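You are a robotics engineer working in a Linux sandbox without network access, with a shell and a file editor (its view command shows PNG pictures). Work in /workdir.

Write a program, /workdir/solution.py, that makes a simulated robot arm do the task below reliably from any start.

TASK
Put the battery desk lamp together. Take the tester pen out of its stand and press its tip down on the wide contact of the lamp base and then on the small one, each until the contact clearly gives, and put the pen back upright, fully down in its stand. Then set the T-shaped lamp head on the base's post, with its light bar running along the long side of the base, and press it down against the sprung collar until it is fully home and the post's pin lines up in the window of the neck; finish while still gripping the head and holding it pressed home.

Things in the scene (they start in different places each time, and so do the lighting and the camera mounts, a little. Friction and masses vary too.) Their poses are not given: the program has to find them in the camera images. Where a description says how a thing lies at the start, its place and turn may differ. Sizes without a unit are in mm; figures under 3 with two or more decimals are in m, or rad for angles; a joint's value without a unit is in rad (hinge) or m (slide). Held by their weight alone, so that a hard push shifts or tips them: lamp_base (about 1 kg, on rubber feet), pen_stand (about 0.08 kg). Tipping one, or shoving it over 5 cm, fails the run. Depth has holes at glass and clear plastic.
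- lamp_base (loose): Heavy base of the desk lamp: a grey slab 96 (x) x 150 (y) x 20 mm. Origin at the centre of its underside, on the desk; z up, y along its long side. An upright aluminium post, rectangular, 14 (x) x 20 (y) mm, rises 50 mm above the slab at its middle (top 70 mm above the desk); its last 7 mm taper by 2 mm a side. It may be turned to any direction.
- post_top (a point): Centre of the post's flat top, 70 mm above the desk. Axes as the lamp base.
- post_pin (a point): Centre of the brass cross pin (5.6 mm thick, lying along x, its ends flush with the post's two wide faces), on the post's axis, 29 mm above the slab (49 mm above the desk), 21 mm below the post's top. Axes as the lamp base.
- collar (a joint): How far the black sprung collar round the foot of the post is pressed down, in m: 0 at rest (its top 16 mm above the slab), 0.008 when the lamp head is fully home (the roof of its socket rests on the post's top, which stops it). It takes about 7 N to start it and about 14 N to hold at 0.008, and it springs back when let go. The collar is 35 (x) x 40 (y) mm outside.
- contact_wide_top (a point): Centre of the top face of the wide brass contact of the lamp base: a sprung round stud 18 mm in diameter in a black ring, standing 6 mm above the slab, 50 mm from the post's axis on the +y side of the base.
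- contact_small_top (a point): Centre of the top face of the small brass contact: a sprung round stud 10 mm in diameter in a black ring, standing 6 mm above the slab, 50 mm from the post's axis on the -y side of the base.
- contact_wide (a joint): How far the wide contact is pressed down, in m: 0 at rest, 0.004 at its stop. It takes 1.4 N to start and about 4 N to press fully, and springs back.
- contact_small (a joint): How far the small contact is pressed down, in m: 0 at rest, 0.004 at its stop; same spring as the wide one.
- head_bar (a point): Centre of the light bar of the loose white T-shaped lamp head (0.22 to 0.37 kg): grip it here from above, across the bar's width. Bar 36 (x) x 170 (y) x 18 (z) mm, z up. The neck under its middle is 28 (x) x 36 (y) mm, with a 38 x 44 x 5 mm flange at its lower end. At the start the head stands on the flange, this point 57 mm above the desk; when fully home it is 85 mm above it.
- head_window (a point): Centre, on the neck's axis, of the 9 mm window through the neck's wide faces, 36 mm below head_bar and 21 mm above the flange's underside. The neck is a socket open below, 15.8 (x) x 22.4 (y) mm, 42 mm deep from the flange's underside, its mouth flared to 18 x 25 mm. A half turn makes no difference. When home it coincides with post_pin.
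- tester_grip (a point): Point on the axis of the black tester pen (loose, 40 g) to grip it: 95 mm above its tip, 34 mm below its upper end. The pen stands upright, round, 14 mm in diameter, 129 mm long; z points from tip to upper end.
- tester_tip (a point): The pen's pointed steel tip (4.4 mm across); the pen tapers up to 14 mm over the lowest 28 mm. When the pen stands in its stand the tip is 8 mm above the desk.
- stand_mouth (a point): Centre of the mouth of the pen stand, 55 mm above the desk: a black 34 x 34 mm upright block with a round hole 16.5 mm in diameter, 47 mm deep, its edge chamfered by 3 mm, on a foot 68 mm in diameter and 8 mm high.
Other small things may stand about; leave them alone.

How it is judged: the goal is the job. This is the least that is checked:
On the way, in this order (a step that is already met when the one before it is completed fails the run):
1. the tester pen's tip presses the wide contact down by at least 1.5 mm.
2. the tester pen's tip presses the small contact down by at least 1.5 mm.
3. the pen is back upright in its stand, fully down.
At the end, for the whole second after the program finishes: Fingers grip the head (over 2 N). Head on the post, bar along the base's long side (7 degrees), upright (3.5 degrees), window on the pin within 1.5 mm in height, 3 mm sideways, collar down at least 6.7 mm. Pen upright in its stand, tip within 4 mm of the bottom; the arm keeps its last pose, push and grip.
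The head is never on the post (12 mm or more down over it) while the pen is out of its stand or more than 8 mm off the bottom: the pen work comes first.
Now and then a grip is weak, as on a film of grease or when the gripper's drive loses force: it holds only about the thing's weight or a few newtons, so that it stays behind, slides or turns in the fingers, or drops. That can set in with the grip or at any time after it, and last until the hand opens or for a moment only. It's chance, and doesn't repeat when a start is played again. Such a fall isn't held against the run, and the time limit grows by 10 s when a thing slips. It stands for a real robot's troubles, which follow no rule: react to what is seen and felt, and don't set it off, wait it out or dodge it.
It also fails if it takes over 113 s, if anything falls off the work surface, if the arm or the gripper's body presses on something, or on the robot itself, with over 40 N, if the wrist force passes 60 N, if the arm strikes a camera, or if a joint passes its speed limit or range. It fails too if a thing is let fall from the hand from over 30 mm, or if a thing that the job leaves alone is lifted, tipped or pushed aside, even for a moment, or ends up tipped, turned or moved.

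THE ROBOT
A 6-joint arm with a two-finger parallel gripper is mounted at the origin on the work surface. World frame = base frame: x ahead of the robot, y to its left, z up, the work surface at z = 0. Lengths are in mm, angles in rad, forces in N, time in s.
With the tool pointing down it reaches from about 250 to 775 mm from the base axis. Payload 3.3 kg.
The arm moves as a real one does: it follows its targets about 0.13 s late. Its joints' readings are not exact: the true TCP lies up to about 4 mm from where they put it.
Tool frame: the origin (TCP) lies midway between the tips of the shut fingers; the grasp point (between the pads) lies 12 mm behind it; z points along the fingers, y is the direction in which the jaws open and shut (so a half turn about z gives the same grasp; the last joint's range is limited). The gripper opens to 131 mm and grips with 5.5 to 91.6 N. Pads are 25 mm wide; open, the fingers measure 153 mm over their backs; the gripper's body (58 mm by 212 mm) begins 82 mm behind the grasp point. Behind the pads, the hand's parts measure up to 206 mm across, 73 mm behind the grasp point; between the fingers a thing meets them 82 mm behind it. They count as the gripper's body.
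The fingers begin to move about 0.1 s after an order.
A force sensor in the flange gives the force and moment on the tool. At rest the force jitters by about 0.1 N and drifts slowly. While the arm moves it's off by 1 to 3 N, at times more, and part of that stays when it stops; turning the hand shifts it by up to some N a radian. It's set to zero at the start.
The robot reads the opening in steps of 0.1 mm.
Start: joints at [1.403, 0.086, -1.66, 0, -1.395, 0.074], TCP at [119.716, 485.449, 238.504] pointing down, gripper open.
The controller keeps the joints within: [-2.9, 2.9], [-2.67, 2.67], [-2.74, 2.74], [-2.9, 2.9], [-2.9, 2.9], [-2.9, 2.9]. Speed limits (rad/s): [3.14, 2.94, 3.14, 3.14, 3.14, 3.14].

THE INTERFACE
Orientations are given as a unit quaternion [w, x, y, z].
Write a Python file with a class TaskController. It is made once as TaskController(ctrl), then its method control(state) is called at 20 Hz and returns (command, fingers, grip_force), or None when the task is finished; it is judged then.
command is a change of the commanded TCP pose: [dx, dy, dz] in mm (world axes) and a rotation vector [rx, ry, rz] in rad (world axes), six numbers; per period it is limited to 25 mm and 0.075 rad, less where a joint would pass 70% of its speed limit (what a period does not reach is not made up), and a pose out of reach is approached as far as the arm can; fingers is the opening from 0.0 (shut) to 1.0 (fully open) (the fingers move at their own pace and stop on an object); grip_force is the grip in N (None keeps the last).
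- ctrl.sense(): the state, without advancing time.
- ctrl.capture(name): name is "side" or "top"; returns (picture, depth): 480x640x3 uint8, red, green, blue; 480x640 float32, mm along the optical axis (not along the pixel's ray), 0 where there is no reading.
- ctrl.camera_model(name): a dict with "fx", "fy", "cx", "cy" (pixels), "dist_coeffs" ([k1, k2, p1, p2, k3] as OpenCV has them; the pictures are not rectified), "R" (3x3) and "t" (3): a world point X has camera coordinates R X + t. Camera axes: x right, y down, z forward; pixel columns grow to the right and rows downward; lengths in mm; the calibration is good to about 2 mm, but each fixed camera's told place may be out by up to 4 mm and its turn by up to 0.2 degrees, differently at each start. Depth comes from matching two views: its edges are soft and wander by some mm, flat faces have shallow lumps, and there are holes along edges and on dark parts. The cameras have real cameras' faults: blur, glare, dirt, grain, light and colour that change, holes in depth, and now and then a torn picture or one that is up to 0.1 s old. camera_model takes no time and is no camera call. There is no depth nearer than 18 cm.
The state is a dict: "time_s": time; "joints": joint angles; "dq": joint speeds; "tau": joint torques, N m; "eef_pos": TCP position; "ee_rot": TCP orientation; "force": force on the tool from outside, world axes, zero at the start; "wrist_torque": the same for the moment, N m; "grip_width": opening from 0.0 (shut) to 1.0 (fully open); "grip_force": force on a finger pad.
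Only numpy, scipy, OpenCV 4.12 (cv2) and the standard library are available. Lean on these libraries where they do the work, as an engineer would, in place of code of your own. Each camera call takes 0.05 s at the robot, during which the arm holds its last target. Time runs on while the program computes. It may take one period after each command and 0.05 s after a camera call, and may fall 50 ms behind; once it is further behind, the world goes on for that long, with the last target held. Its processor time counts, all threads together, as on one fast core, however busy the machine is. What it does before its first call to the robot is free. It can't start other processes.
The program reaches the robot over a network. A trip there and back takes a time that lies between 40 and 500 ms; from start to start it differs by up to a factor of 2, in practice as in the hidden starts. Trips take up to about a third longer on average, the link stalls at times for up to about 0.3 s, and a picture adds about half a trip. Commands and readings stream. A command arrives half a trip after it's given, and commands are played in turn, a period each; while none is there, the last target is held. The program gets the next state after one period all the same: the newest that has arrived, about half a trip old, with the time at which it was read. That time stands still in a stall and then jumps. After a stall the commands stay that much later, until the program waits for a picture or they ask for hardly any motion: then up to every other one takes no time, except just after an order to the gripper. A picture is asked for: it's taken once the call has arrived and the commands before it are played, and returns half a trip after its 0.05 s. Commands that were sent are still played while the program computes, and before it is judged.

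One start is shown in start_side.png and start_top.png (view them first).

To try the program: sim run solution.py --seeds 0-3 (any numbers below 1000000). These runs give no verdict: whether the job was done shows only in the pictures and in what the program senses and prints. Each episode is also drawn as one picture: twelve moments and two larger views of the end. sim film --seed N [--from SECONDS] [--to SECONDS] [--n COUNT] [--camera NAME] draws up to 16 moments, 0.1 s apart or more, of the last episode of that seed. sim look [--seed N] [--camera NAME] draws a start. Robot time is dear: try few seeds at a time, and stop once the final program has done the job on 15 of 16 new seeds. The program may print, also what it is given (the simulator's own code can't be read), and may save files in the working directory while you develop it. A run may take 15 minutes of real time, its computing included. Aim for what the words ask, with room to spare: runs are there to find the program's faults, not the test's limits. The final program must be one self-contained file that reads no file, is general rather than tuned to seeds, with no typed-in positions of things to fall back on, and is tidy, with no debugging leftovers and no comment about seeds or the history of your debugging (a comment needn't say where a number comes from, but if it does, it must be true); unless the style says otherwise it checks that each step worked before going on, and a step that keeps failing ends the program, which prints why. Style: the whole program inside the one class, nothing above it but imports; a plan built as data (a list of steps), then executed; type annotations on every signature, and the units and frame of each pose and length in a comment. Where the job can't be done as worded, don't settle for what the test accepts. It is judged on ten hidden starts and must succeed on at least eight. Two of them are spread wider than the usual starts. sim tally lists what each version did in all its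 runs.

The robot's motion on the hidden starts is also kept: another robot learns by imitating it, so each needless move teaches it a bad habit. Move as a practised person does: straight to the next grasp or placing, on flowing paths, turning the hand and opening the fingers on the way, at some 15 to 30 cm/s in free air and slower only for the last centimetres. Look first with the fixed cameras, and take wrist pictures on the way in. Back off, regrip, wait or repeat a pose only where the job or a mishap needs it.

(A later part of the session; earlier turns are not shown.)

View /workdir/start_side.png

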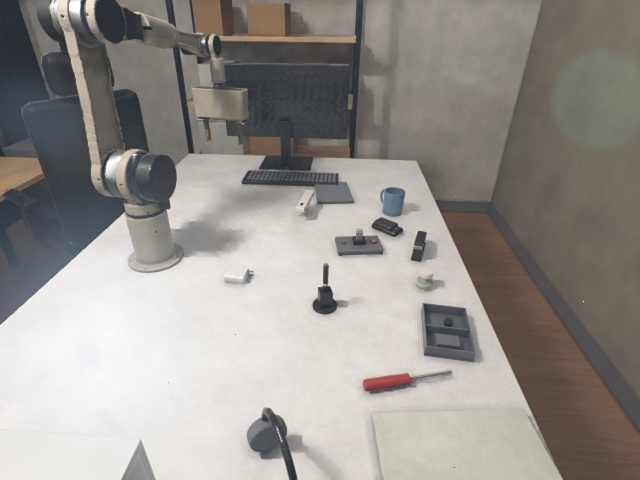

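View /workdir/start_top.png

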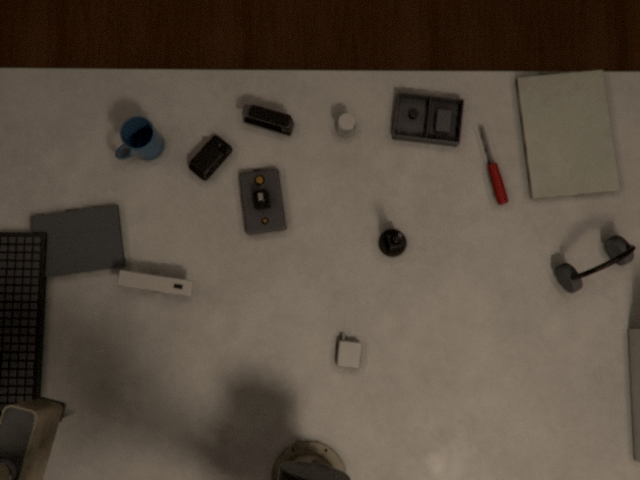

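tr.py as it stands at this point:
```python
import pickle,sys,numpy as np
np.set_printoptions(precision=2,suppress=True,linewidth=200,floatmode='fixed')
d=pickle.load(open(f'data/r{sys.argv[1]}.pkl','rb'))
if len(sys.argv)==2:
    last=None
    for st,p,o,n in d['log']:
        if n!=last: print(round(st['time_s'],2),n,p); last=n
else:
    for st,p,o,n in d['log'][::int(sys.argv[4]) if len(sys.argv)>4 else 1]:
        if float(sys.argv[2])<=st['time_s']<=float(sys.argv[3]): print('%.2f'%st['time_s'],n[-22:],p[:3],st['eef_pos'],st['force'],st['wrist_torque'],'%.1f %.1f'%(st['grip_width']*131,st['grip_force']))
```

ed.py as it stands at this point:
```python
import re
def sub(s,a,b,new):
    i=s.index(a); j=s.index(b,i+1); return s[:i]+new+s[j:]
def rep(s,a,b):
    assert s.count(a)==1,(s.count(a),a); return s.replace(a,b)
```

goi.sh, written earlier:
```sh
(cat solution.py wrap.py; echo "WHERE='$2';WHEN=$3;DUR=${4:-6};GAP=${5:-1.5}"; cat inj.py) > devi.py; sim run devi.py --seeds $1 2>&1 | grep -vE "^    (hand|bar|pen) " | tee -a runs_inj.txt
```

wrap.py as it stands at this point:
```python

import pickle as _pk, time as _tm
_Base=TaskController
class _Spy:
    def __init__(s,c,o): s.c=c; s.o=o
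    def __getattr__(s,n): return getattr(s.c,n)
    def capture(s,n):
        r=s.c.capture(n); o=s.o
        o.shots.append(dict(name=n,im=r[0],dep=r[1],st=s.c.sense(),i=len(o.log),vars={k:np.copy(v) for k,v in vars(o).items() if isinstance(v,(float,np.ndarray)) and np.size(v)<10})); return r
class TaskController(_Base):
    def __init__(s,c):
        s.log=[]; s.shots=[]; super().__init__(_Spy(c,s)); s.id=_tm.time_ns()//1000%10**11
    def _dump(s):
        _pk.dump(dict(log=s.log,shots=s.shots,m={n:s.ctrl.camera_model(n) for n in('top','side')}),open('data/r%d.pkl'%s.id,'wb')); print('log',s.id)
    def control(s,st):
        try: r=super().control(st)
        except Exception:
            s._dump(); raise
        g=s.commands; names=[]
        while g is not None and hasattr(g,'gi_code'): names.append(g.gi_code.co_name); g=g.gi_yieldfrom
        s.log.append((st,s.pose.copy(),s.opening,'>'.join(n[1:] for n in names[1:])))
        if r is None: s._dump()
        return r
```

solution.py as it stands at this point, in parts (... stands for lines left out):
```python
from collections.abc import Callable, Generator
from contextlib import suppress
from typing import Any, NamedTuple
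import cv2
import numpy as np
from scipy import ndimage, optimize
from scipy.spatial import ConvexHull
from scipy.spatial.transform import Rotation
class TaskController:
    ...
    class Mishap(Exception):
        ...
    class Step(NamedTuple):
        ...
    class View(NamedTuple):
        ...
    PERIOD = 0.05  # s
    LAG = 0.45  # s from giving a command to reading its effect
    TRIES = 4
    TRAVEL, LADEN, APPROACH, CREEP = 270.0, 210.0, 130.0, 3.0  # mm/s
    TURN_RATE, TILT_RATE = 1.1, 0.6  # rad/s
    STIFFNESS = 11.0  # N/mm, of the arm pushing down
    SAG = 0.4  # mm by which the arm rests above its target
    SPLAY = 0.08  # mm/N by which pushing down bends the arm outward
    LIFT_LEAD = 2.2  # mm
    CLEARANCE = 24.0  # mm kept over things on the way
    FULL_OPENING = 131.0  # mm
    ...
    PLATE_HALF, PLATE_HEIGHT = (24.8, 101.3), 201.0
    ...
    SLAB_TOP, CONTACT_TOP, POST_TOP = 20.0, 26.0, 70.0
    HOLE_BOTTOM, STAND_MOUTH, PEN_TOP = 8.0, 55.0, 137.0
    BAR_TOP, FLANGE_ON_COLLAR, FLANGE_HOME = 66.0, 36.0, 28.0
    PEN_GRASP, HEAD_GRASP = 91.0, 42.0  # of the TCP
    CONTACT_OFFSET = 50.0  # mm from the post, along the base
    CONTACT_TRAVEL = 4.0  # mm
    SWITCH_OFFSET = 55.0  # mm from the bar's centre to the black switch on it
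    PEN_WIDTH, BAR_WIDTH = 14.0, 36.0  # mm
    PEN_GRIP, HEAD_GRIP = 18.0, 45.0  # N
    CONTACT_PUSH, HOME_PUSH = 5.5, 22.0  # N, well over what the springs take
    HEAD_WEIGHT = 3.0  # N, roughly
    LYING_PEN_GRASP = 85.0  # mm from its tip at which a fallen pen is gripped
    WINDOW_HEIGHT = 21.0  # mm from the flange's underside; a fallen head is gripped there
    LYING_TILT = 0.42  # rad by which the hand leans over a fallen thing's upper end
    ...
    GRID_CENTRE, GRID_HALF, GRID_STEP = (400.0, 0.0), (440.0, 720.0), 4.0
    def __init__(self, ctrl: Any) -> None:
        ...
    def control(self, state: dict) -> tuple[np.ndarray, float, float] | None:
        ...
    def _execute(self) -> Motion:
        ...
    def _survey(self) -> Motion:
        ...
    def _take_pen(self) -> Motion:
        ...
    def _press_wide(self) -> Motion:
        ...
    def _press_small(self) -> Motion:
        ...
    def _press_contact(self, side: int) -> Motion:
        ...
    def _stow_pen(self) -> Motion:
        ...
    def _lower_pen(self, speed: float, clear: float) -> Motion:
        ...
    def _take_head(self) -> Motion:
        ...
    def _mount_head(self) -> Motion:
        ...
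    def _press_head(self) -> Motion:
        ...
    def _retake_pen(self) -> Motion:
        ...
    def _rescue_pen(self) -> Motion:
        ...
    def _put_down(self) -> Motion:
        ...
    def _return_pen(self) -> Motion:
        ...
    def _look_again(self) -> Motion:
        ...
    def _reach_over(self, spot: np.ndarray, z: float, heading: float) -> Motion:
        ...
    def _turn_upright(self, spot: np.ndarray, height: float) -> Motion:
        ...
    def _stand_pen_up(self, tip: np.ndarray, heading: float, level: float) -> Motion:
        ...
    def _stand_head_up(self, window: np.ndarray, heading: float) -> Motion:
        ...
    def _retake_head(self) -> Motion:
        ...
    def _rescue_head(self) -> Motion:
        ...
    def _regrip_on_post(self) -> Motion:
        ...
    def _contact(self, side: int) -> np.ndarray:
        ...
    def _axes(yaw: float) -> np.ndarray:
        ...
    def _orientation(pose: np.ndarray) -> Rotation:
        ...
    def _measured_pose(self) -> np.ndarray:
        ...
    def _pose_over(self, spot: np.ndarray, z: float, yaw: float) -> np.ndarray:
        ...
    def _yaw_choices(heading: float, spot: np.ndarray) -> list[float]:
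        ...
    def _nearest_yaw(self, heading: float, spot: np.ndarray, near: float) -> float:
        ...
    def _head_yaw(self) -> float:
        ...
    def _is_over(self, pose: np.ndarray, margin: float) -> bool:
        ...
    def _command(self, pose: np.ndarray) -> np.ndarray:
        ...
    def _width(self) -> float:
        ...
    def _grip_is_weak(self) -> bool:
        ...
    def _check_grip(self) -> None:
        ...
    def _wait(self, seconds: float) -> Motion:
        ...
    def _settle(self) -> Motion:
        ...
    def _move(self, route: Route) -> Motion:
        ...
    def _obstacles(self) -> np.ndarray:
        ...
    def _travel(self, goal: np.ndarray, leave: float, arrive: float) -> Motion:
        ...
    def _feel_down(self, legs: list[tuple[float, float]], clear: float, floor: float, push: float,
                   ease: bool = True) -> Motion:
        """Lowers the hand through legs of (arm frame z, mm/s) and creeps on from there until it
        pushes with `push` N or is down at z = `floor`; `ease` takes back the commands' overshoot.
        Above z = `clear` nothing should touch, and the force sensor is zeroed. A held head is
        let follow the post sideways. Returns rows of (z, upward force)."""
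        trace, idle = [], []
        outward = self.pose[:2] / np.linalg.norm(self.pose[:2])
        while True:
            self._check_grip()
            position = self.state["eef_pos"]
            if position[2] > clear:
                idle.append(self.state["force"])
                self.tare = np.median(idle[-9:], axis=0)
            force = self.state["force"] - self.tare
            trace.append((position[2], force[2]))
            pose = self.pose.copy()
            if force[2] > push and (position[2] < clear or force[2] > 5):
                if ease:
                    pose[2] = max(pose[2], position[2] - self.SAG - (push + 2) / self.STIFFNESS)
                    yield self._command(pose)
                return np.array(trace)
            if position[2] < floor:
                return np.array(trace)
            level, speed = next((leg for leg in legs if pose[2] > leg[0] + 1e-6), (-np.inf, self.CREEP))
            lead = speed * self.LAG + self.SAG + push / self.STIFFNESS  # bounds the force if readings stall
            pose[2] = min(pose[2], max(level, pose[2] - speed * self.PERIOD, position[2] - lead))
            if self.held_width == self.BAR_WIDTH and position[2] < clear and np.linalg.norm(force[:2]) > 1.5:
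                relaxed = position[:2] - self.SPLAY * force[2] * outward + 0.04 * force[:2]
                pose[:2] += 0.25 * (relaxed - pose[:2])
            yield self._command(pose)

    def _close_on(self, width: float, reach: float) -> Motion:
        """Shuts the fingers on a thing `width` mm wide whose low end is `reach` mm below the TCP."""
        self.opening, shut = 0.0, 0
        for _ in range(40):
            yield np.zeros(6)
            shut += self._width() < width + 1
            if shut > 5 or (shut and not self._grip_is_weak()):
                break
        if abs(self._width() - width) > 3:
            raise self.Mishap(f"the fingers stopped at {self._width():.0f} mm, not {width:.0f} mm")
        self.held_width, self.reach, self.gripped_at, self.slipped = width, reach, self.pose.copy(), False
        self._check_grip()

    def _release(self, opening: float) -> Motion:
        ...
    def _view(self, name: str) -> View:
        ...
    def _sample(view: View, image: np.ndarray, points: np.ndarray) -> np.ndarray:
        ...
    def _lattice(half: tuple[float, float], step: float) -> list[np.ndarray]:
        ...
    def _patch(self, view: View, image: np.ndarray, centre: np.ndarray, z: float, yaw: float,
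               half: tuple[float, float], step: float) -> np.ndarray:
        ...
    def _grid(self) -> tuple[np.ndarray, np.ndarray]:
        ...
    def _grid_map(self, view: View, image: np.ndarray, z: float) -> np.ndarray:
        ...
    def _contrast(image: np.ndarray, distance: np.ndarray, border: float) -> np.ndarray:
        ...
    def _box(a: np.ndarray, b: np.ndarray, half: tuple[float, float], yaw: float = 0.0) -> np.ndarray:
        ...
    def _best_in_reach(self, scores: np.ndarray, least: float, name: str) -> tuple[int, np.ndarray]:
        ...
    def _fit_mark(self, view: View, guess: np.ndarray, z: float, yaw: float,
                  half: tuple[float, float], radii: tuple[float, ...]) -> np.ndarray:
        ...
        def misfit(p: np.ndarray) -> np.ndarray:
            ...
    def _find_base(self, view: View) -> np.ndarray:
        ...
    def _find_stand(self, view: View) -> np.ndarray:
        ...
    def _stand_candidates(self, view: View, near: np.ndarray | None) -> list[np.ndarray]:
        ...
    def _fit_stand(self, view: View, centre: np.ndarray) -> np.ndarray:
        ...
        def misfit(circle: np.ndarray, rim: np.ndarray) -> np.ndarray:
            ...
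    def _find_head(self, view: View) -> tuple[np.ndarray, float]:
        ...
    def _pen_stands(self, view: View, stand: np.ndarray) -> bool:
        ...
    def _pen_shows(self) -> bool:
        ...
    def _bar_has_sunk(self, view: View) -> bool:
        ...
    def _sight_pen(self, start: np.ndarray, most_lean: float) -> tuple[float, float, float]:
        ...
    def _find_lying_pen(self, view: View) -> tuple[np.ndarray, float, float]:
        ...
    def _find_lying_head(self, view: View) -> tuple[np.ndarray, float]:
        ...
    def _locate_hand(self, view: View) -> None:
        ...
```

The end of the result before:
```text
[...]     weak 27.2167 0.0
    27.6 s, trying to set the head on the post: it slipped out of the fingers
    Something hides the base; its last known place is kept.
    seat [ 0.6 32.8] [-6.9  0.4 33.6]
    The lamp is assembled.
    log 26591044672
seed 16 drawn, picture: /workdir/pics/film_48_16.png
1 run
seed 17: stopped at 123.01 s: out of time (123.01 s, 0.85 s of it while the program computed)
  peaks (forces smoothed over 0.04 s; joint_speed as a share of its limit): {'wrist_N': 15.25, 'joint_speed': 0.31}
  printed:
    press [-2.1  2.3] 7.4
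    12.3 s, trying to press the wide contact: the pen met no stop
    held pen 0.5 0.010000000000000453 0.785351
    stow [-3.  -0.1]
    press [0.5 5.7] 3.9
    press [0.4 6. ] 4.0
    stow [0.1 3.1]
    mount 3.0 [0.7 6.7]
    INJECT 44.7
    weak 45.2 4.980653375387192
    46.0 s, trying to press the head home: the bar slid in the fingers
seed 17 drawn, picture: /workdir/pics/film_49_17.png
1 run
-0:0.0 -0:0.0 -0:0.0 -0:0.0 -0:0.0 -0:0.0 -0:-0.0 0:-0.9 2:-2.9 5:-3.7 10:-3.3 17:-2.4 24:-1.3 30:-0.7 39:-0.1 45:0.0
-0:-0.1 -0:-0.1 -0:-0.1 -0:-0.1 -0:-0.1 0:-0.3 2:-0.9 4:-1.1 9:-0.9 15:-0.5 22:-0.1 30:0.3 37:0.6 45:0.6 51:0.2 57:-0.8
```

```bash
cd /workdir; python3 - <<'E'
s=open('wrap.py').read()
s=s.replace("        if r is None: s._dump()","        if r is not None and names[-1]=='_feel_down' and len(s.log)>300 and s.log[-300][3]==s.log[-1][3] and len({x[3] for x in s.log[-300:]})==1: print('STUCK'); r=None\n        if r is None: s._dump()")
open('wrap.py','w').write(s)
E
bash goi.sh 17-17 press_head 4 8 0.0
```

View /workdir/pics/film_49_17.png

```text
seed 17: ran (47.38 s, 0.49 s of it while the program computed)
  peaks (forces smoothed over 0.04 s; joint_speed as a share of its limit): {'wrist_N': 15.21, 'joint_speed': 0.31}
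  printed:
    press [1.  6.4] 4.2
    press [1.  6.8] 3.9
    stow [0.6 6.4]
    mount 3.0 [0.7 7. ]
    INJECT 28.15
    weak 28.65 4.977056086063385
    29.4 s, trying to press the head home: the bar slid in the fingers
    STUCK
    log 26940797327
seed 17 drawn, picture: /workdir/pics/film_50_17.png
1 run
```

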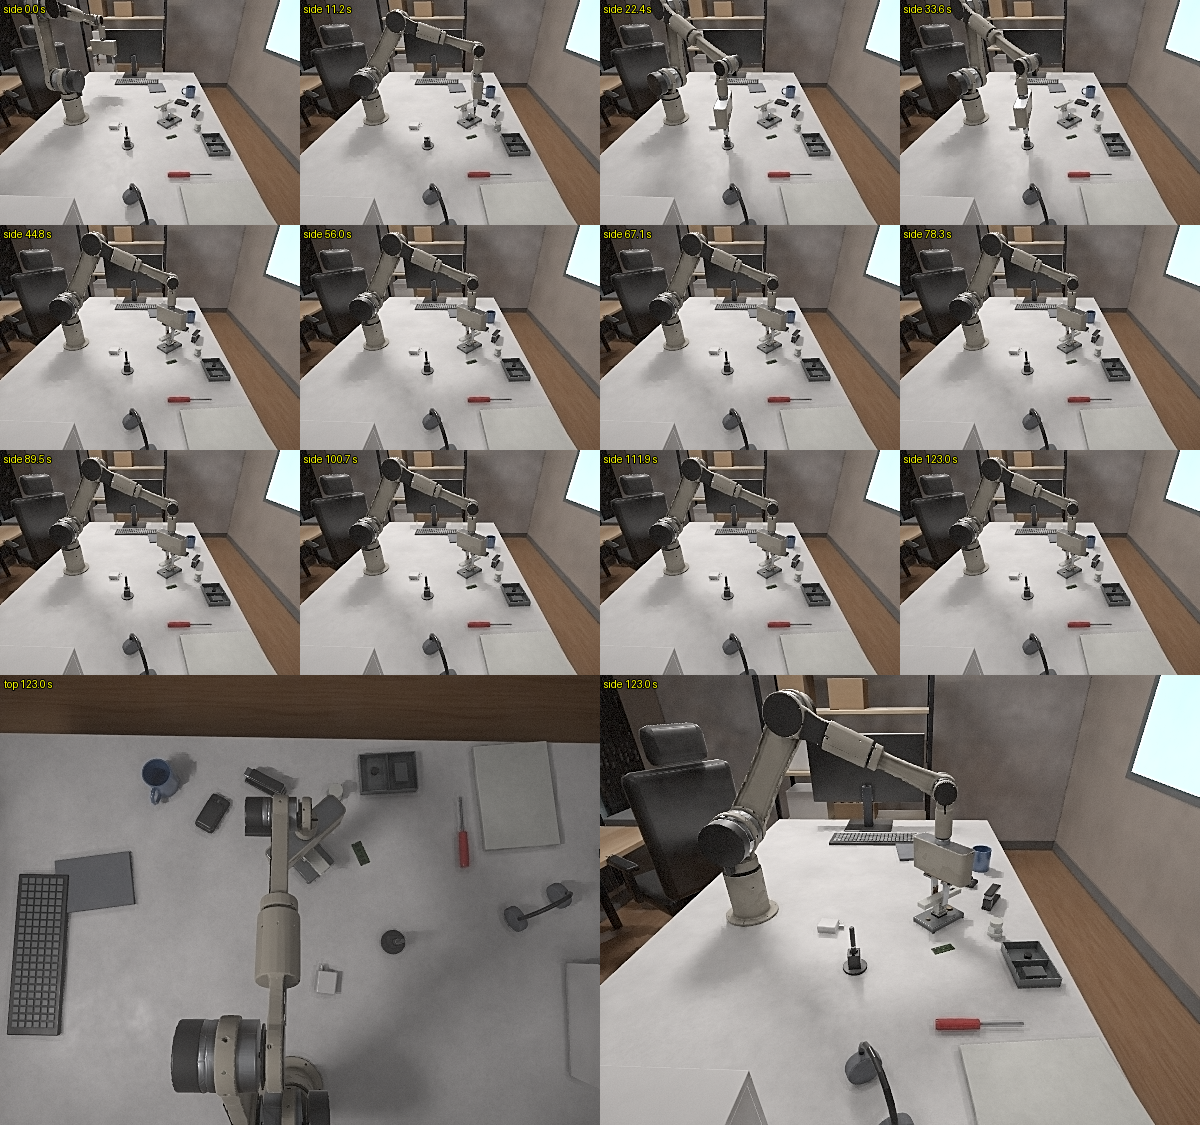

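```bash
cd /workdir; python3 tr.py 26940797327 29 35 4; python3 tr.py 26940797327 44 46 20
```

```text
29.10 press_head>feel_down [641.85 -27.39  66.65] [642.25 -27.31  68.50] [ 5.31 -2.98  2.29] [-0.63 -0.68  0.03] 35.5 29.7
29.30 press_head>feel_down [641.84 -27.44  66.05] [642.08 -27.34  68.04] [ 5.10 -3.57  2.23] [-0.77 -0.65  0.01] 35.6 20.0
29.50 regrip_on_post>release [641.83 -27.44  65.90] [642.06 -27.33  67.33] [ 4.92 -3.24  2.73] [-0.79 -0.64  0.03] 35.6 20.0
29.70 regrip_on_post>release [641.83 -27.44  65.90] [641.92 -27.48  66.62] [ 4.98 -3.19  2.47] [-0.63 -0.56  0.04] 35.5 20.0
29.90 regrip_on_post>move [641.83 -27.44  67.76] [641.09 -27.19  65.59] [ 1.37 -0.36  0.25] [-0.01  0.05  0.05] 47.5 0.0
30.10 regrip_on_post>move [641.83 -27.44  74.62] [641.09 -27.21  65.59] [ 1.36 -0.19  0.32] [-0.00  0.04  0.04] 48.0 0.0
30.30 regrip_on_post>move [641.83 -27.44  77.94] [641.07 -27.20  65.59] [ 2.00 -0.13  0.40] [-0.02  0.01  0.04] 48.0 0.0
30.50 egrip_on_post>close_on [641.83 -27.44  78.00] [640.14 -27.19  71.02] [1.49 0.27 0.11] [-0.02  0.05  0.06] 48.0 0.0
30.70 egrip_on_post>close_on [641.83 -27.44  78.00] [641.93 -27.19  77.67] [1.18 0.25 0.26] [0.01 0.06 0.05] 48.0 0.0
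30.90 press_head>feel_down [641.84 -27.41  77.30] [641.92 -27.21  78.14] [ 2.83 -2.20 -1.63] [-0.45 -0.14  0.03] 35.7 45.0
31.10 press_head>feel_down [641.93 -27.32  74.50] [641.96 -27.22  78.19] [ 2.48 -1.56 -2.44] [-0.30 -0.12  0.06] 35.7 45.0
31.30 press_head>feel_down [641.94 -27.30  71.70] [641.97 -27.22  78.18] [ 2.68 -1.39 -2.23] [-0.30 -0.12  0.04] 35.7 45.0
31.50 press_head>feel_down [641.95 -27.30  69.49] [642.22 -27.20  78.19] [ 1.09  0.07 -1.62] [0.02 0.25 0.06] 35.7 45.0
31.70 press_head>feel_down [642.32 -27.25  68.60] [643.37 -27.21  75.99] [-1.45 -1.31  6.02] [-0.06  0.84  0.04] 35.7 44.9
31.90 press_head>feel_down [642.38 -27.22  68.60] [643.34 -27.20  73.21] [-0.60 -0.92  8.17] [-0.07  0.76  0.04] 35.7 44.9
32.10 press_head>feel_down [642.32 -27.21  68.53] [643.38 -27.21  72.28] [-1.67 -1.05  9.16] [-0.06  0.88  0.04] 35.7 44.9
32.30 press_head>feel_down [642.30 -27.20  68.37] [643.37 -27.21  72.12] [-1.40 -1.00  9.09] [-0.06  0.88  0.04] 35.7 44.9
32.50 press_head>feel_down [642.30 -27.20  68.36] [643.39 -27.21  72.15] [-1.39 -0.69  9.25] [-0.08  0.87  0.05] 35.7 44.9
32.70 press_head>feel_down [642.30 -27.21  68.36] [643.39 -27.21  72.15] [-1.59 -0.98  9.16] [-0.07  0.88  0.03] 35.7 44.9
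32.90 press_head>feel_down [642.31 -27.21  68.36] [643.37 -27.21  72.11] [-1.39 -0.95  9.17] [-0.08  0.88  0.03] 35.7 44.9
33.10 press_head>feel_down [642.29 -27.21  68.36] [643.38 -27.23  72.14] [-1.42 -0.99  9.51] [-0.07  0.87  0.04] 35.7 44.9
33.30 press_head>feel_down [642.30 -27.21  68.36] [643.36 -27.21  72.11] [-1.15 -0.88  9.11] [-0.07  0.88  0.03] 35.7 44.9
33.50 press_head>feel_down [642.30 -27.21  68.36] [643.37 -27.21  72.12] [-1.31 -1.08  8.90] [-0.08  0.87  0.04] 35.7 44.9
33.70 press_head>feel_down [642.29 -27.20  68.36] [643.42 -27.19  72.13] [-2.32 -0.99  9.15] [-0.05  1.06  0.03] 35.7 44.9
33.90 press_head>feel_down [642.30 -27.21  68.36] [643.40 -27.21  72.14] [-2.19 -1.00  8.95] [-0.05  1.08  0.03] 35.7 44.9
34.10 press_head>feel_down [642.29 -27.21  68.36] [643.39 -27.20  72.12] [-2.21 -1.12  9.22] [-0.08  1.06  0.02] 35.7 44.9
34.30 press_head>feel_down [642.29 -27.22  68.35] [643.39 -27.21  72.10] [-2.04 -1.17  9.19] [-0.07  1.08  0.03] 35.7 44.9
34.49 press_head>feel_down [642.29 -27.22  68.35] [643.41 -27.22  72.12] [-2.22 -0.89  8.93] [-0.06  1.09  0.03] 35.7 44.9
34.70 press_head>feel_down [642.29 -27.21  68.35] [643.41 -27.22  72.14] [-2.04 -0.89  8.92] [-0.06  1.07  0.02] 35.7 44.9
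34.90 press_head>feel_down [642.30 -27.21  68.35] [643.42 -27.20  72.14] [-2.00 -1.20  9.14] [-0.07  1.08  0.03] 35.7 44.9
44.70 press_head>feel_down [642.28 -27.20  68.34] [643.41 -27.20  72.13] [-2.32 -0.92  9.12] [-0.09  1.07  0.04] 35.7 44.9
45.70 press_head>feel_down [642.28 -27.21  68.34] [643.41 -27.23  72.12] [-2.18 -0.64  9.31] [-0.08  1.08  0.03] 35.7 44.9
```

```bash
cd /workdir; cat > p8.py <<'E'
from ed import *
s=open('solution.py').read()
s=sub(s,"        trace, idle = [], []","    def _close_on",'''        trace, idle, speed = [], [], self.CREEP
        outward = self.pose[:2] / np.linalg.norm(self.pose[:2])
        while True:
            self._check_grip()
            position = self.state["eef_pos"]
            if position[2] > clear:
                idle.append(self.state["force"])
                self.tare = np.median(idle[-9:], axis=0)
            force = self.state["force"] - self.tare
            trace.append((position[2], force[2]))
            pose = self.pose.copy()
            depth = self.SAG + (push + 2) / self.STIFFNESS  # of the target under the TCP, to keep up the push
            if force[2] > push and (position[2] < clear or force[2] > 5):
                if ease:
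                    pose[2] += np.clip(position[2] - depth - pose[2], 0.0, 0.7 * speed * self.LAG)
                    yield self._command(pose)
                return np.array(trace)
            if position[2] < floor or pose[2] < floor - 10:
                return np.array(trace)
            level, speed = next((leg for leg in legs if pose[2] > leg[0] + 1e-6), (-np.inf, self.CREEP))
            ahead = position[2] - pose[2] > speed * self.LAG + depth  # the arm is held up, or its readings are
            pose[2] = max(level, pose[2] - (self.CREEP if ahead else speed) * self.PERIOD)
            if self.held_width == self.BAR_WIDTH and position[2] < clear and np.linalg.norm(force[:2]) > 1.5:
                relaxed = position[:2] - self.SPLAY * force[2] * outward + 0.04 * force[:2]
                pose[:2] += 0.25 * (relaxed - pose[:2])
            yield self._command(pose)

''')
open('solution.py','w').write(s)
E
python3 p8.py; bash goi.sh 17-18 press_head 4 8 0.0; sed -n 1,520p solution.py
```

```text
seed 17: ran (40.16 s, 0.66 s of it while the program computed)
  peaks (forces smoothed over 0.04 s; joint_speed as a share of its limit): {'wrist_N': 30.22, 'joint_speed': 0.31}
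  printed:
    press [1.  7.1] 3.9
    press [1.  7.2] 4.0
    stow [0.6 8.1]
    mount 3.0 [0.7 6.4]
    INJECT 28.1833
    weak 28.6833 4.973937124013901
    29.3 s, trying to press the head home: the bar slid in the fingers
    33.6 s, trying to press the head home: the bar slid in the fingers
    seat [-0.6 23.6] [-11.7  -1.9  31.2]
    The lamp is assembled.
    log 27091928895
seed 18: ran (38.86 s, 1.29 s of it while the program computed)
  peaks (forces smoothed over 0.04 s; joint_speed as a share of its limit): {'wrist_N': 29.09, 'joint_speed': 0.23}
  printed:
    0.2 s, trying to find the things: the head is not standing upright
    weak 7.8833 4.458375200629234
    8.0 s, trying to press the wide contact: the grip went weak
    stow [-3.   0.1]
    press [-0.3  5.9] 3.8
    press [-0.3  5.8] 3.8
    stow [-0.4  2.1]
    mount 3.0 [0.8 6.8]
    INJECT 32.7833
    seat [ 0.4 25.2] [ 0.9 -0.   4.1]
    33.6 s, trying to press the head home: the push did not hold
    seat [-0.5 23.3] [-9.8  0.5 30.8]
    The lamp is assembled.
    log 27092717928
seed 17 drawn, picture: /workdir/pics/film_52_17.png
seed 18 drawn, picture: /workdir/pics/film_52_18.png
2 run
from collections.abc import Callable, Generator
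from contextlib import suppress
from typing import Any, NamedTuple

import cv2
import numpy as np
from scipy import ndimage, optimize
from scipy.spatial import ConvexHull
from scipy.spatial.transform import Rotation


class TaskController:
    """Tests the lamp base's two contacts with the pen, then presses the lamp head home.

    Lengths are in mm, angles in rad, forces in N and times in s. Two frames are used:
      desk frame: the world frame as the top camera sees it; things are located in it.
      arm frame:  the world frame as the joint readings give it; the hand is commanded in it.
    They differ by a few mm, which is measured by finding the hand in the top picture.
    A pose is [x, y, z, yaw, tilt] of the TCP in the arm frame: yaw is the heading of the
    tool's x axis, tilt a turn about the jaw axis (0 = fingers straight down).
    """

    Motion = Generator[np.ndarray, None, Any]  # yields one command a period
    Route = list[tuple[np.ndarray, float]]  # (pose, speed in mm/s on the way to it)

    class Mishap(Exception):
        """A step did not have the effect it should."""

    class Step(NamedTuple):
        name: str
        action: Callable
        recovery: Callable | None  # run before the action is tried again

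    class View(NamedTuple):
        camera: dict  # the camera's model
        colour: np.ndarray  # RGB picture
        height: np.ndarray  # mm above the desk, per pixel

    PERIOD = 0.05  # s
    LAG = 0.45  # s from giving a command to reading its effect
    TRIES = 4
    TRAVEL, LADEN, APPROACH, CREEP = 270.0, 210.0, 130.0, 3.0  # mm/s
    TURN_RATE, TILT_RATE = 1.1, 0.6  # rad/s
    STIFFNESS = 11.0  # N/mm, of the arm pushing down
    SAG = 0.4  # mm by which the arm rests above its target
    SPLAY = 0.08  # mm/N by which pushing down bends the arm outward
    LIFT_LEAD = 2.2  # mm
    CLEARANCE = 24.0  # mm kept over things on the way
    FULL_OPENING = 131.0  # mm

    # The hand's grey top plate, tool frame, mm: half sizes along x and y, height over the TCP.
    PLATE_HALF, PLATE_HEIGHT = (24.8, 101.3), 201.0

    # Heights above the desk, mm.
    SLAB_TOP, CONTACT_TOP, POST_TOP = 20.0, 26.0, 70.0
    HOLE_BOTTOM, STAND_MOUTH, PEN_TOP = 8.0, 55.0, 137.0
    BAR_TOP, FLANGE_ON_COLLAR, FLANGE_HOME = 66.0, 36.0, 28.0
    PEN_GRASP, HEAD_GRASP = 91.0, 42.0  # of the TCP

    CONTACT_OFFSET = 50.0  # mm from the post, along the base
    CONTACT_TRAVEL = 4.0  # mm
    SWITCH_OFFSET = 55.0  # mm from the bar's centre to the black switch on it
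    PEN_WIDTH, BAR_WIDTH = 14.0, 36.0  # mm
    PEN_GRIP, HEAD_GRIP = 18.0, 45.0  # N
    CONTACT_PUSH, HOME_PUSH = 5.5, 22.0  # N, well over what the springs take
    HEAD_WEIGHT = 3.0  # N, roughly
    LYING_PEN_GRASP = 85.0  # mm from its tip at which a fallen pen is gripped
    WINDOW_HEIGHT = 21.0  # mm from the flange's underside; a fallen head is gripped there
    LYING_TILT = 0.42  # rad by which the hand leans over a fallen thing's upper end

    # Search grid over the desk, desk frame, mm.
    GRID_CENTRE, GRID_HALF, GRID_STEP = (400.0, 0.0), (440.0, 720.0), 4.0

    def __init__(self, ctrl: Any) -> None:
        self.ctrl = ctrl
        self.state: dict = {}
        self.attempt = 0  # failures of the present step

        # The arm and the hand.
        self.pose = np.zeros(5)  # last commanded pose
        self.parked = np.zeros(5)  # the starting pose, out of the cameras' way
        self.opening = self.FULL_OPENING  # commanded, mm
        self.grip = self.PEN_GRIP  # commanded, N
        self.tare = np.zeros(3)  # force reading with nothing touching, world axes, N
        self.shift = np.zeros(2)  # desk frame minus arm frame, xy, mm
        self.shift_doubt = 64.0 * np.eye(2)  # its covariance, mm^2

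        # What the hand holds.
        self.held_width: float | None = None  # mm; None for nothing
        self.gripped_at = np.zeros(5)  # pose in which it was gripped
        self.reach = 0.0  # arm frame z of the TCP at which its low end would meet the desk, mm
        self.in_hand = np.zeros(2)  # its low end from the TCP, along and across the yaw, mm
        self.slipped = False  # whether this grip has been weak

        # The things, desk frame, mm and rad.
        self.base = np.zeros(3)  # x, y and heading towards the wide contact
        self.stand = np.zeros(2)  # x, y
        self.head = np.zeros(3)  # x, y and heading of the bar
        self.head_home = np.zeros(2)  # x, y where the head first stood
        self.head_level = 0.0  # height of the flange where the head rests
        self.clutter = np.zeros((0, 3))  # points on all else that stands about
        self.first_view: Any = None  # the top view before anything was moved
        self.side_error = 0.0  # x at which the side camera sees the pen, less its true x
        self.pen_contrast = 0.0  # how clearly the side camera sees the pen

        self.plan = [
            self.Step("find the things", self._survey, None),
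            self.Step("take the pen", self._take_pen, self._rescue_pen),
            self.Step("press the wide contact", self._press_wide, self._retake_pen),
            self.Step("press the small contact", self._press_small, self._retake_pen),
            self.Step("put the pen back", self._stow_pen, self._rescue_pen),
            self.Step("take the head", self._take_head, self._rescue_head),
            self.Step("set the head on the post", self._mount_head, self._retake_head),
            self.Step("press the head home", self._press_head, self._regrip_on_post),
        ]
        self.commands = self._execute()

    def control(self, state: dict) -> tuple[np.ndarray, float, float] | None:
        self.state = state
        command = next(self.commands, None)
        if command is None:
            return None
        return command, self.opening / self.FULL_OPENING, self.grip

    def _execute(self) -> Motion:
        self.pose = self._measured_pose()
        self.parked = self.pose.copy()
        for step in self.plan:
            for self.attempt in range(self.TRIES):
                try:
                    if self.attempt and step.recovery:
                        yield from step.recovery()
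                    yield from step.action()
                    break
                except self.Mishap as mishap:
                    print(f"{self.state['time_s']:.1f} s, trying to {step.name}: {mishap}")
            else:
                print(f"Giving up: could not {step.name} in {self.TRIES} tries.")
                return
        print("The lamp is assembled.")

    # ------------------------------------------------------------------ steps

    def _survey(self) -> Motion:
        view = self.first_view = self._view("top")
        self.base = self._find_base(view)
        self.stand = self._find_stand(view)
        self.head, self.head_level = self._find_head(view)
        self.head_home = self.head[:2]
        points = np.dstack([*self._grid(), self._grid_map(view, view.height, 40.0)]).reshape(-1, 3)
        other = ((np.linalg.norm(points[:, :2] - self.stand, axis=1) > 60)
                 & (self._box(*(points[:, :2] - self.head[:2]).T, (85, 18), self.head[2]) > 20))
        self.clutter = points[other & (points[:, 2] > 14) & (points[:, 2] < 150)]
        self.side_error, _, self.pen_contrast = self._sight_pen(np.array([*self.stand, self.PEN_TOP]), 0.03)
        print('pen', round(self.side_error, 1), round(self.pen_contrast, 2))
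        yield from ()

    def _take_pen(self) -> Motion:
        self.opening, self.grip = 45.0, self.PEN_GRIP
        if np.trace(self.shift_doubt) > 20:
            yield from self._travel(np.array([*self.stand, self.PEN_TOP + 18, 0.0, 0.0]), 0.0, 10.0)
            yield from self._wait(0.15)
            self._locate_hand(self._view("top"))
        grasp = self._pose_over(self.stand, self.PEN_GRASP, 0.0)
        if self._is_over(grasp, 15.0):
            entry = grasp + [0, 0, max(0.0, self.pose[2] - grasp[2]) / 2, 0, 0]
            yield from self._move([(entry, self.APPROACH), (grasp, self.APPROACH)])
        else:
            yield from self._travel(grasp, 0.0, self.PEN_TOP + 15 - self.PEN_GRASP)
        yield from self._close_on(self.PEN_WIDTH, self.PEN_GRASP - self.HOLE_BOTTOM)

    def _press_wide(self) -> Motion:
        yield from self._press_contact(1)
        stand_in_arm_frame = self.stand - self.shift
        self._locate_hand(self._view("top"))
        self.stand = stand_in_arm_frame + self.shift  # the pen goes back exactly where it came from

    def _press_small(self) -> Motion:
        yield from self._press_contact(-1)

    def _press_contact(self, side: int) -> Motion:
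        """Presses the wide (+1) or the small (-1) contact to its stop."""
        top = self.reach + self.CONTACT_TOP
        stop = top - self.CONTACT_TRAVEL
        yield from self._travel(self._pose_over(self._contact(side), top + 5, 0.0), 15.0, 18.0)
        trace = yield from self._feel_down([(top + 1, 16.0), (stop, 10.0)], top + 3, stop - 2, self.CONTACT_PUSH)
        touching = trace[(trace[:, 0] < top + 3) & (trace[:, 1] > 1.0), 0]
        print('press', (trace[-1] - [stop, 0]).round(1), np.ptp(touching).round(1) if len(touching) else 0)
        if trace[-1, 1] < self.CONTACT_PUSH:
            raise self.Mishap("the pen met no stop")
        if len(touching) < 3 or np.ptp(touching) < 1.6:
            raise self.Mishap("the contact did not give")

    def _stow_pen(self) -> Motion:
        if self.held_width is None:  # a rescue has put it back
            return
        mouth = self._pose_over(self.stand, self.reach + self.STAND_MOUTH - 5, 0.0)
        yield from self._travel(mouth, 15.0, 22.0)
        yield from self._lower_pen(55.0, mouth[2] - 12)

    def _lower_pen(self, speed: float, clear: float) -> Motion:
        """Lowers the pen (mm/s) to the bottom of the hole and lets go; `clear` as in _feel_down."""
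        bottom = self.reach + self.HOLE_BOTTOM
        trace = yield from self._feel_down([(bottom + 5, speed), (bottom - 0.2, 18.0)], clear, bottom - 3, 2.0)
        print('stow', (trace[-1] - [bottom, 0]).round(1))
        if trace[-1, 0] > bottom + 33:
            raise self.Mishap("the pen did not go into the hole")
        yield from self._release(45.0)

    def _take_head(self) -> Motion:
        self.opening, self.grip = 66.0, self.HEAD_GRIP
        yaw = self._head_yaw()
        grasp = self._pose_over(self.head[:2], self.head_level + self.HEAD_GRASP, yaw)
        if not self._is_over(grasp, 6.0):
            yield from self._travel(grasp, 0.0, self.BAR_TOP + 12 - self.HEAD_GRASP)
        yield from self._wait(0.1)
        self.opening = 0.0
        yield from self._wait(0.05)
        self.tare = self.state["force"] - [0, 0, self.HEAD_WEIGHT]
        view = self._view("top")  # taken while the fingers close
        self._locate_hand(view)
        if not (self._pen_stands(view, self.stand) or self._pen_shows()):
            raise self.Mishap("the pen is not standing in its stand")
        yield from self._close_on(self.BAR_WIDTH, self.HEAD_GRASP)
        self.in_hand = np.array([(self.head[:2] - self.shift - self.pose[:2]) @ self._axes(yaw)[0], 0.0])

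    def _mount_head(self) -> Motion:
        """Lowers the socket over the post until the flange meets the collar."""
        if self.head_level == self.FLANGE_ON_COLLAR:  # it fell onto the post and was gripped there
            return
        yaw = self._nearest_yaw(self.base[2], self.base[:2], self.pose[3])
        post = self.reach + self.POST_TOP
        yield from self._travel(self._pose_over(self.base[:2], post + 22, yaw), 12.0, 4.0)
        yield from self._wait(0.15)
        view = self._view("top")
        self._locate_hand(view)
        gap = 20.0 if self.slipped or self._bar_has_sunk(view) else 3.0
        yield from self._move([(self._pose_over(self.base[:2], post + gap, yaw), 60.0)])
        collar = self.reach + self.FLANGE_ON_COLLAR
        legs = [(post - 6, 10.0), (collar - 7, 20.0)]
        trace = yield from self._feel_down(legs, post + gap - 1.5, collar - 4, 5.0, ease=False)
        print('mount', gap, (trace[-1] - [collar, 0]).round(1))
        if trace[-1, 0] > collar + 23:
            yield from self._move([(self.pose + [0, 0, 15, 0, 0], self.APPROACH)])
            raise self.Mishap("the socket did not slide onto the post")
        self.reach = trace[-1, 0] - self.FLANGE_ON_COLLAR

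    def _press_head(self) -> Motion:
        home = self.reach + self.FLANGE_HOME
        trace = yield from self._feel_down([(home - 1.8, 14.0)], np.inf, home - 3, self.HOME_PUSH)
        if trace[-1, 1] < self.HOME_PUSH:
            raise self.Mishap("the bar slid in the fingers")
        if trace[-1, 0] > home + 2:
            raise self.Mishap("the head stuck before it was home")
        yield from self._wait(self.LAG)
        print('seat', (trace[-1] - [home, 0]).round(1), (self.state['force'] - self.tare).round(1))
        if self.state["force"][2] - self.tare[2] < self.HOME_PUSH - 4 or self._grip_is_weak():
            raise self.Mishap("the push did not hold")

    # ------------------------------------------------------------------ recoveries

    def _retake_pen(self) -> Motion:
        yield from self._rescue_pen()
        yield from self._take_pen()

    def _rescue_pen(self) -> Motion:
        """Gets the pen back into its stand, wherever it is, and leaves the hand open."""
        yield from self._settle()
        if self.held_width is None:
            yield from self._release(45.0)
        else:
            yield from self._put_down()
        if self.attempt > 1 or not (self._is_over(self._pose_over(self.stand, 0.0, 0.0), 15.0)
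                                    and self.pose[2] < self.PEN_TOP or self._pen_shows()):
            yield from self._look_again()

    def _put_down(self) -> Motion:
        """Puts the held thing back where it was taken from, and lets go."""
        if self.held_width == self.PEN_WIDTH and self.gripped_at[4] == 0:
            yield from self._return_pen()
            return
        if self._is_over(self.gripped_at, 12.0):
            yield from self._move([(self.gripped_at, 30.0)])
        else:
            yield from self._travel(self.gripped_at + [0, 0, 26, 0, 0], 0.0, 5.0)
            yield from self._feel_down([(self.gripped_at[2], 12.0)], self.pose[2] - 2, self.gripped_at[2] + 1, 5.0)
        yield from self._release(self.held_width + 30)

    def _return_pen(self) -> Motion:
        """Puts back a pen that may have slid and turned in the fingers."""
        over = self._pose_over(self.stand, self.reach + self.STAND_MOUTH + 40, 0.0)
        if not self._is_over(over, 4.0) or self.pose[2] > self.reach + self.STAND_MOUTH - 20:
            yield from self._travel(over, 0.0, 5.0)
            yield from self._wait(0.25)
            offset, lean, contrast = self._sight_pen(np.array([*(self.pose[:2] + self.shift), self.pose[2]]), 0.5)
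            print('held pen', offset - self.side_error, lean, contrast)
            if contrast > max(0.2, 0.4 * self.pen_contrast):
                self.in_hand = np.array([(offset - self.side_error) * np.cos(lean), 0.0])
                upright = self._pose_over(self.stand, over[2], 0.0) + [0, 0, 0, 0, lean]
                yield from self._move([(upright, 60.0)])
        yield from self._lower_pen(35.0, self.pose[2] - 4)

    def _look_again(self) -> Motion:
        """Clears the top camera's view, finds the things anew and stands up what has fallen."""
        yield from self._travel(self.parked, 0.0, 0.0)
        yield from self._settle()
        view = self._view("top")
        self.stand = self._fit_stand(view, self._stand_candidates(view, self.stand)[0])
        try:
            self.base = self._find_base(view)
        except self.Mishap:
            print("Something hides the base; its last known place is kept.")
        if not self._pen_stands(view, self.stand) and not self._pen_shows():
            yield from self._stand_pen_up(*self._find_lying_pen(view))
        try:
            self.head, self.head_level = self._find_head(view)
        except self.Mishap:
            yield from self._stand_head_up(*self._find_lying_head(view))

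    def _reach_over(self, spot: np.ndarray, z: float, heading: float) -> Motion:
        """Brings the TCP to height z over a desk frame xy, the hand leaning towards a heading."""
        yaw = self._nearest_yaw(heading, spot, np.arctan2(spot[1], spot[0]))
        lean = np.sign(np.cos(yaw - heading)) * self.LYING_TILT
        yield from self._travel(self._pose_over(spot, z, yaw) + [0, 0, 0, 0, lean], 0.0, 30.0)
        yield from self._settle()

    def _turn_upright(self, spot: np.ndarray, height: float) -> Motion:
        """Turns a thing picked up lying by a quarter turn while carrying its low end to a height
        (mm) over a desk frame xy. The hand ends up leaning sideways, away from the base."""
        sense, bearing = np.sign(self.pose[4]), np.arctan2(spot[1], spot[0])
        away = np.sign(self._axes(bearing)[1] @ (spot - self.base[:2]))
        over = self._pose_over(spot, self.reach + height, bearing - sense * away * np.pi / 2)
        over[4] = self.pose[4] - sense * np.pi / 2
        yield from self._travel(over, 150.0, max(15.0, 100.0 - height))
        yield from self._settle()
        yield from self._move([(over, 40.0)])

    def _stand_pen_up(self, tip: np.ndarray, heading: float, level: float) -> Motion:
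        """Puts a pen back that lies at a height `level` (mm) from its tip (desk frame xy) along a
        heading. The fingers feel for the desk, as the pen is thin."""
        self.opening, self.grip = 36.0, 2 * self.PEN_GRIP
        yield from self._reach_over(tip + self.LYING_PEN_GRASP * self._axes(heading)[0], level + 20, heading)
        trace = yield from self._feel_down([(level + 2, 7.0)], level + 15, level - 2, 2.5)
        yield from self._move([(self.pose + [0, 0, trace[-1, 0] + 0.6 - self.pose[2], 0, 0], 20.0)])
        yield from self._close_on(self.PEN_WIDTH, self.LYING_PEN_GRASP)
        self.slipped = True  # carry on if the grip weakens: the pen then swings tip down, as wanted
        yield from self._turn_upright(self.stand, self.STAND_MOUTH + 15)
        yield from self._lower_pen(25.0, self.pose[2] - 6)

    def _stand_head_up(self, window: np.ndarray, heading: float) -> Motion:
        """Takes a head that lies on its side by the neck, at the window (desk frame xy; the
        heading points to the bar), and stands it where it first stood."""
        self.opening, self.grip = 58.0, 1.5 * self.HEAD_GRIP
        yield from self._reach_over(window - 2 * self._axes(heading)[0], 42.0, heading)
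        trace = yield from self._feel_down([(13.0, 12.0)], 39.0, 14.5, 5.0)
        if trace[-1, 0] > 20:
            raise self.Mishap("the fingers do not get round the neck")
        yield from self._close_on(self.BAR_WIDTH, self.WINDOW_HEIGHT - 2)
        yield from self._turn_upright(self.head_home, 12.0)
        yield from self._feel_down([(self.reach - 2, 8.0)], self.reach + 7, self.reach - 7, 4.0)
        yield from self._release(58.0)
        yield from self._wait(0.2)
        back = self._orientation(self.pose).apply([0, 0, -70.0])
        yield from self._move([(self.pose + [*back, 0, 0], 70.0)])
        self.head, self.head_level = np.array([*self.head_home, self.pose[3] + np.pi / 2]), 0.0

    def _retake_head(self) -> Motion:
        yield from self._rescue_head()
        yield from self._take_head()

    def _rescue_head(self) -> Motion:
        """Sets the head down if it is still held, and finds it again unless it never left."""
        yield from self._settle()
        stayed = self.held_width == self.BAR_WIDTH and self._is_over(self.gripped_at, 12.0)
        if self.held_width is None:
            yield from self._release(66.0)
        else:
            yield from self._put_down()
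        if not stayed or self.attempt > 1:
            yield from self._look_again()

    def _regrip_on_post(self) -> Motion:
        """Lets the collar lift the head, which the post now holds, and grips the bar afresh."""
        yield from self._release(48.0)
        grasp = self.pose.copy()
        grasp[2] = self.HEAD_GRASP + self.FLANGE_ON_COLLAR
        yield from self._move([(grasp, 40.0)])
        yield from self._close_on(self.BAR_WIDTH, self.HEAD_GRASP + self.SAG)

    # ------------------------------------------------------------------ geometry

    def _contact(self, side: int) -> np.ndarray:
        """Desk frame xy of the wide (+1) or the small (-1) contact."""
        return self.base[:2] + side * self.CONTACT_OFFSET * self._axes(self.base[2])[0]

    @staticmethod
    def _axes(yaw: float) -> np.ndarray:
        """Rows: the unit vectors along and across a heading."""
        return np.array([[np.cos(yaw), np.sin(yaw)], [-np.sin(yaw), np.cos(yaw)]])

    @staticmethod
    def _orientation(pose: np.ndarray) -> Rotation:
        return Rotation.from_euler("ZYX", [pose[3], pose[4], np.pi])

    def _measured_pose(self) -> np.ndarray:
        yaw, tilt, _ = Rotation.from_quat(self.state["ee_rot"], scalar_first=True).as_euler("ZYX")
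        yaw += 2 * np.pi * np.round((self.pose[3] - yaw) / (2 * np.pi))
        return np.array([*self.state["eef_pos"], yaw, tilt])

    def _pose_over(self, spot: np.ndarray, z: float, yaw: float) -> np.ndarray:
        """Pose at height z that has the held thing (or the TCP) over a desk frame xy."""
        return np.array([*(spot - self.shift - self.in_hand @ self._axes(yaw)), z, yaw, 0.0])

    @staticmethod
    def _yaw_choices(heading: float, spot: np.ndarray) -> list[float]:
        """Yaws along a heading, either way round, that the last joint allows at a desk xy."""
        bearing = np.arctan2(spot[1], spot[0])
        return [yaw for yaw in heading + np.pi * np.arange(-4, 5) if abs(yaw - bearing) < 2.6]

    def _nearest_yaw(self, heading: float, spot: np.ndarray, near: float) -> float:
        choices = np.array(self._yaw_choices(heading, spot))
        return choices[np.abs(choices - near).argmin()]

    def _head_yaw(self) -> float:
        """Yaw in which to take the head so that taking and seating it need the least turning."""
        options = [(abs(take - self.pose[3]) + abs(seat - take), take)
                   for take in self._yaw_choices(self.head[2], self.head[:2])
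                   for seat in self._yaw_choices(self.base[2], self.base[:2])]
        return min(options)[1]

    def _is_over(self, pose: np.ndarray, margin: float) -> bool:
        """Whether the hand is turned like a pose and within `margin` mm of it sideways."""
        return bool(np.linalg.norm(self.pose[:2] - pose[:2]) < margin and np.abs(self.pose[3:] - pose[3:]).max() < 0.2)

    # ------------------------------------------------------------------ motion

    def _command(self, pose: np.ndarray) -> np.ndarray:
        turn = (self._orientation(pose) * self._orientation(self.pose).inv()).as_rotvec()
        command = np.concatenate([pose[:3] - self.pose[:3], turn])
        self.pose = pose.copy()
        return command

    def _width(self) -> float:
        return self.state["grip_width"] * self.FULL_OPENING

    def _grip_is_weak(self) -> bool:
        return self.state["grip_force"] < 0.8 * self.grip

    def _check_grip(self) -> None:
        """A weak grip calls for a fresh one; a head well on its way gets that on the post."""
        if self.held_width is None:
            return
        if self._width() < self.held_width - 4:
            self.held_width = None
            raise self.Mishap("it slipped out of the fingers")
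        if self._grip_is_weak() and not self.slipped:
            self.slipped = True
            print('weak', self.state['time_s'], self.state['grip_force'])
            if self.held_width == self.PEN_WIDTH or np.linalg.norm(self.pose[:2] - self.gripped_at[:2]) < 40:
                raise self.Mishap("the grip went weak")

    def _wait(self, seconds: float) -> Motion:
        for _ in range(round(seconds / self.PERIOD)):
            yield np.zeros(6)

    def _settle(self) -> Motion:
        """Lets the arm come to rest, then takes stock of where it is and what it holds."""
        yield from self._wait(self.LAG + 0.1)
        measured = self._measured_pose()
        if np.linalg.norm(measured[:3] - self.pose[:3]) > 5 and np.abs(self.state["dq"]).max() < 0.01:
            self.pose = measured  # the controller cut a command short
        if self.held_width is not None and self._width() < self.held_width - 4:
            self.held_width = None

    def _move(self, route: Route) -> Motion:
        """Follows a route without stopping at its corners, which are rounded off."""
        poses = np.array([self.pose] + [pose for pose, _ in route])
        legs = np.abs(np.diff(poses, axis=0))
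        durations = np.max([np.linalg.norm(legs[:, :3], axis=1) / [speed for _, speed in route],
                            np.hypot(legs[:, 3] / self.TURN_RATE, legs[:, 4] / self.TILT_RATE)], axis=0)
        knots = np.concatenate([[0.0], np.cumsum(durations + 1e-6)])
        window = np.hanning(10)[1:-1]
        times = np.arange(2 - len(window), knots[-1] / self.PERIOD + len(window)) * self.PERIOD
        path = [np.convolve(np.interp(times, knots, axis), window / window.sum(), "valid") for axis in poses.T]
        for pose in np.transpose(path):
            stride = pose - self.pose
            yield self._command(pose)
            try:
                self._check_grip()
            except self.Mishap:
                for share in (0.7, 0.4, 0.15):  # brake, so as not to shake the thing out
                    yield self._command(self.pose + share * stride)
                raise

    def _obstacles(self) -> np.ndarray:
        """Points (desk frame, mm) on top of everything that is not in the hand."""
        pen_held = self.held_width == self.PEN_WIDTH
        points = [[*self.base[:2], self.POST_TOP], [*self.stand, self.STAND_MOUTH if pen_held else self.PEN_TOP]]
        if self.held_width != self.BAR_WIDTH:
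            points += [[*(self.head[:2] + along * self._axes(self.head[2])[0]), self.head_level + self.BAR_TOP]
                       for along in range(-85, 86, 10)]
        return np.vstack([self.clutter, points])

    def _travel(self, goal: np.ndarray, leave: float, arrive: float) -> Motion:
        """Rises by at least `leave` mm, crosses on the lowest arch that clears everything, and
        comes down the last `arrive` mm to the goal pose."""
        first, last = self.pose + [0, 0, leave, 0, 0], goal + [0, 0, arrive, 0, 0]
        arch = np.linspace(first, last, 21)
        points = self._obstacles()
        gaps = np.linalg.norm(arch[:, None, :2] - points[:, :2], axis=2)
        near = 24.0 if self.held_width == self.PEN_WIDTH else 50.0  # mm round the low end
        overhang = 80.0 if self.held_width == self.PEN_WIDTH else 48.0  # mm up to the bar or the hand
        tops = np.where(gaps < near, points[:, 2], np.where(gaps < 110, points[:, 2] - overhang, 0.0))
        arch[:, 2] = np.maximum(arch[:, 2], self.reach + tops.max(axis=1) + self.CLEARANCE)
        outline = np.vstack([np.column_stack([np.arange(21), arch[:, 2]]), [[0, -1], [20, -1]]])
        corners = arch[np.sort([index for index in ConvexHull(outline).vertices if index < 21])]
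        speed = self.LADEN if self.held_width == self.BAR_WIDTH else self.TRAVEL
        route = [(corners[0], self.APPROACH)] + [(corner, speed) for corner in corners[1:]]
        if corners[0, 2] > self.pose[2] + 10:  # the elbow starts late, so a lift is aimed a little outward
            outward = self.pose[:2] / np.linalg.norm(self.pose[:2])
```

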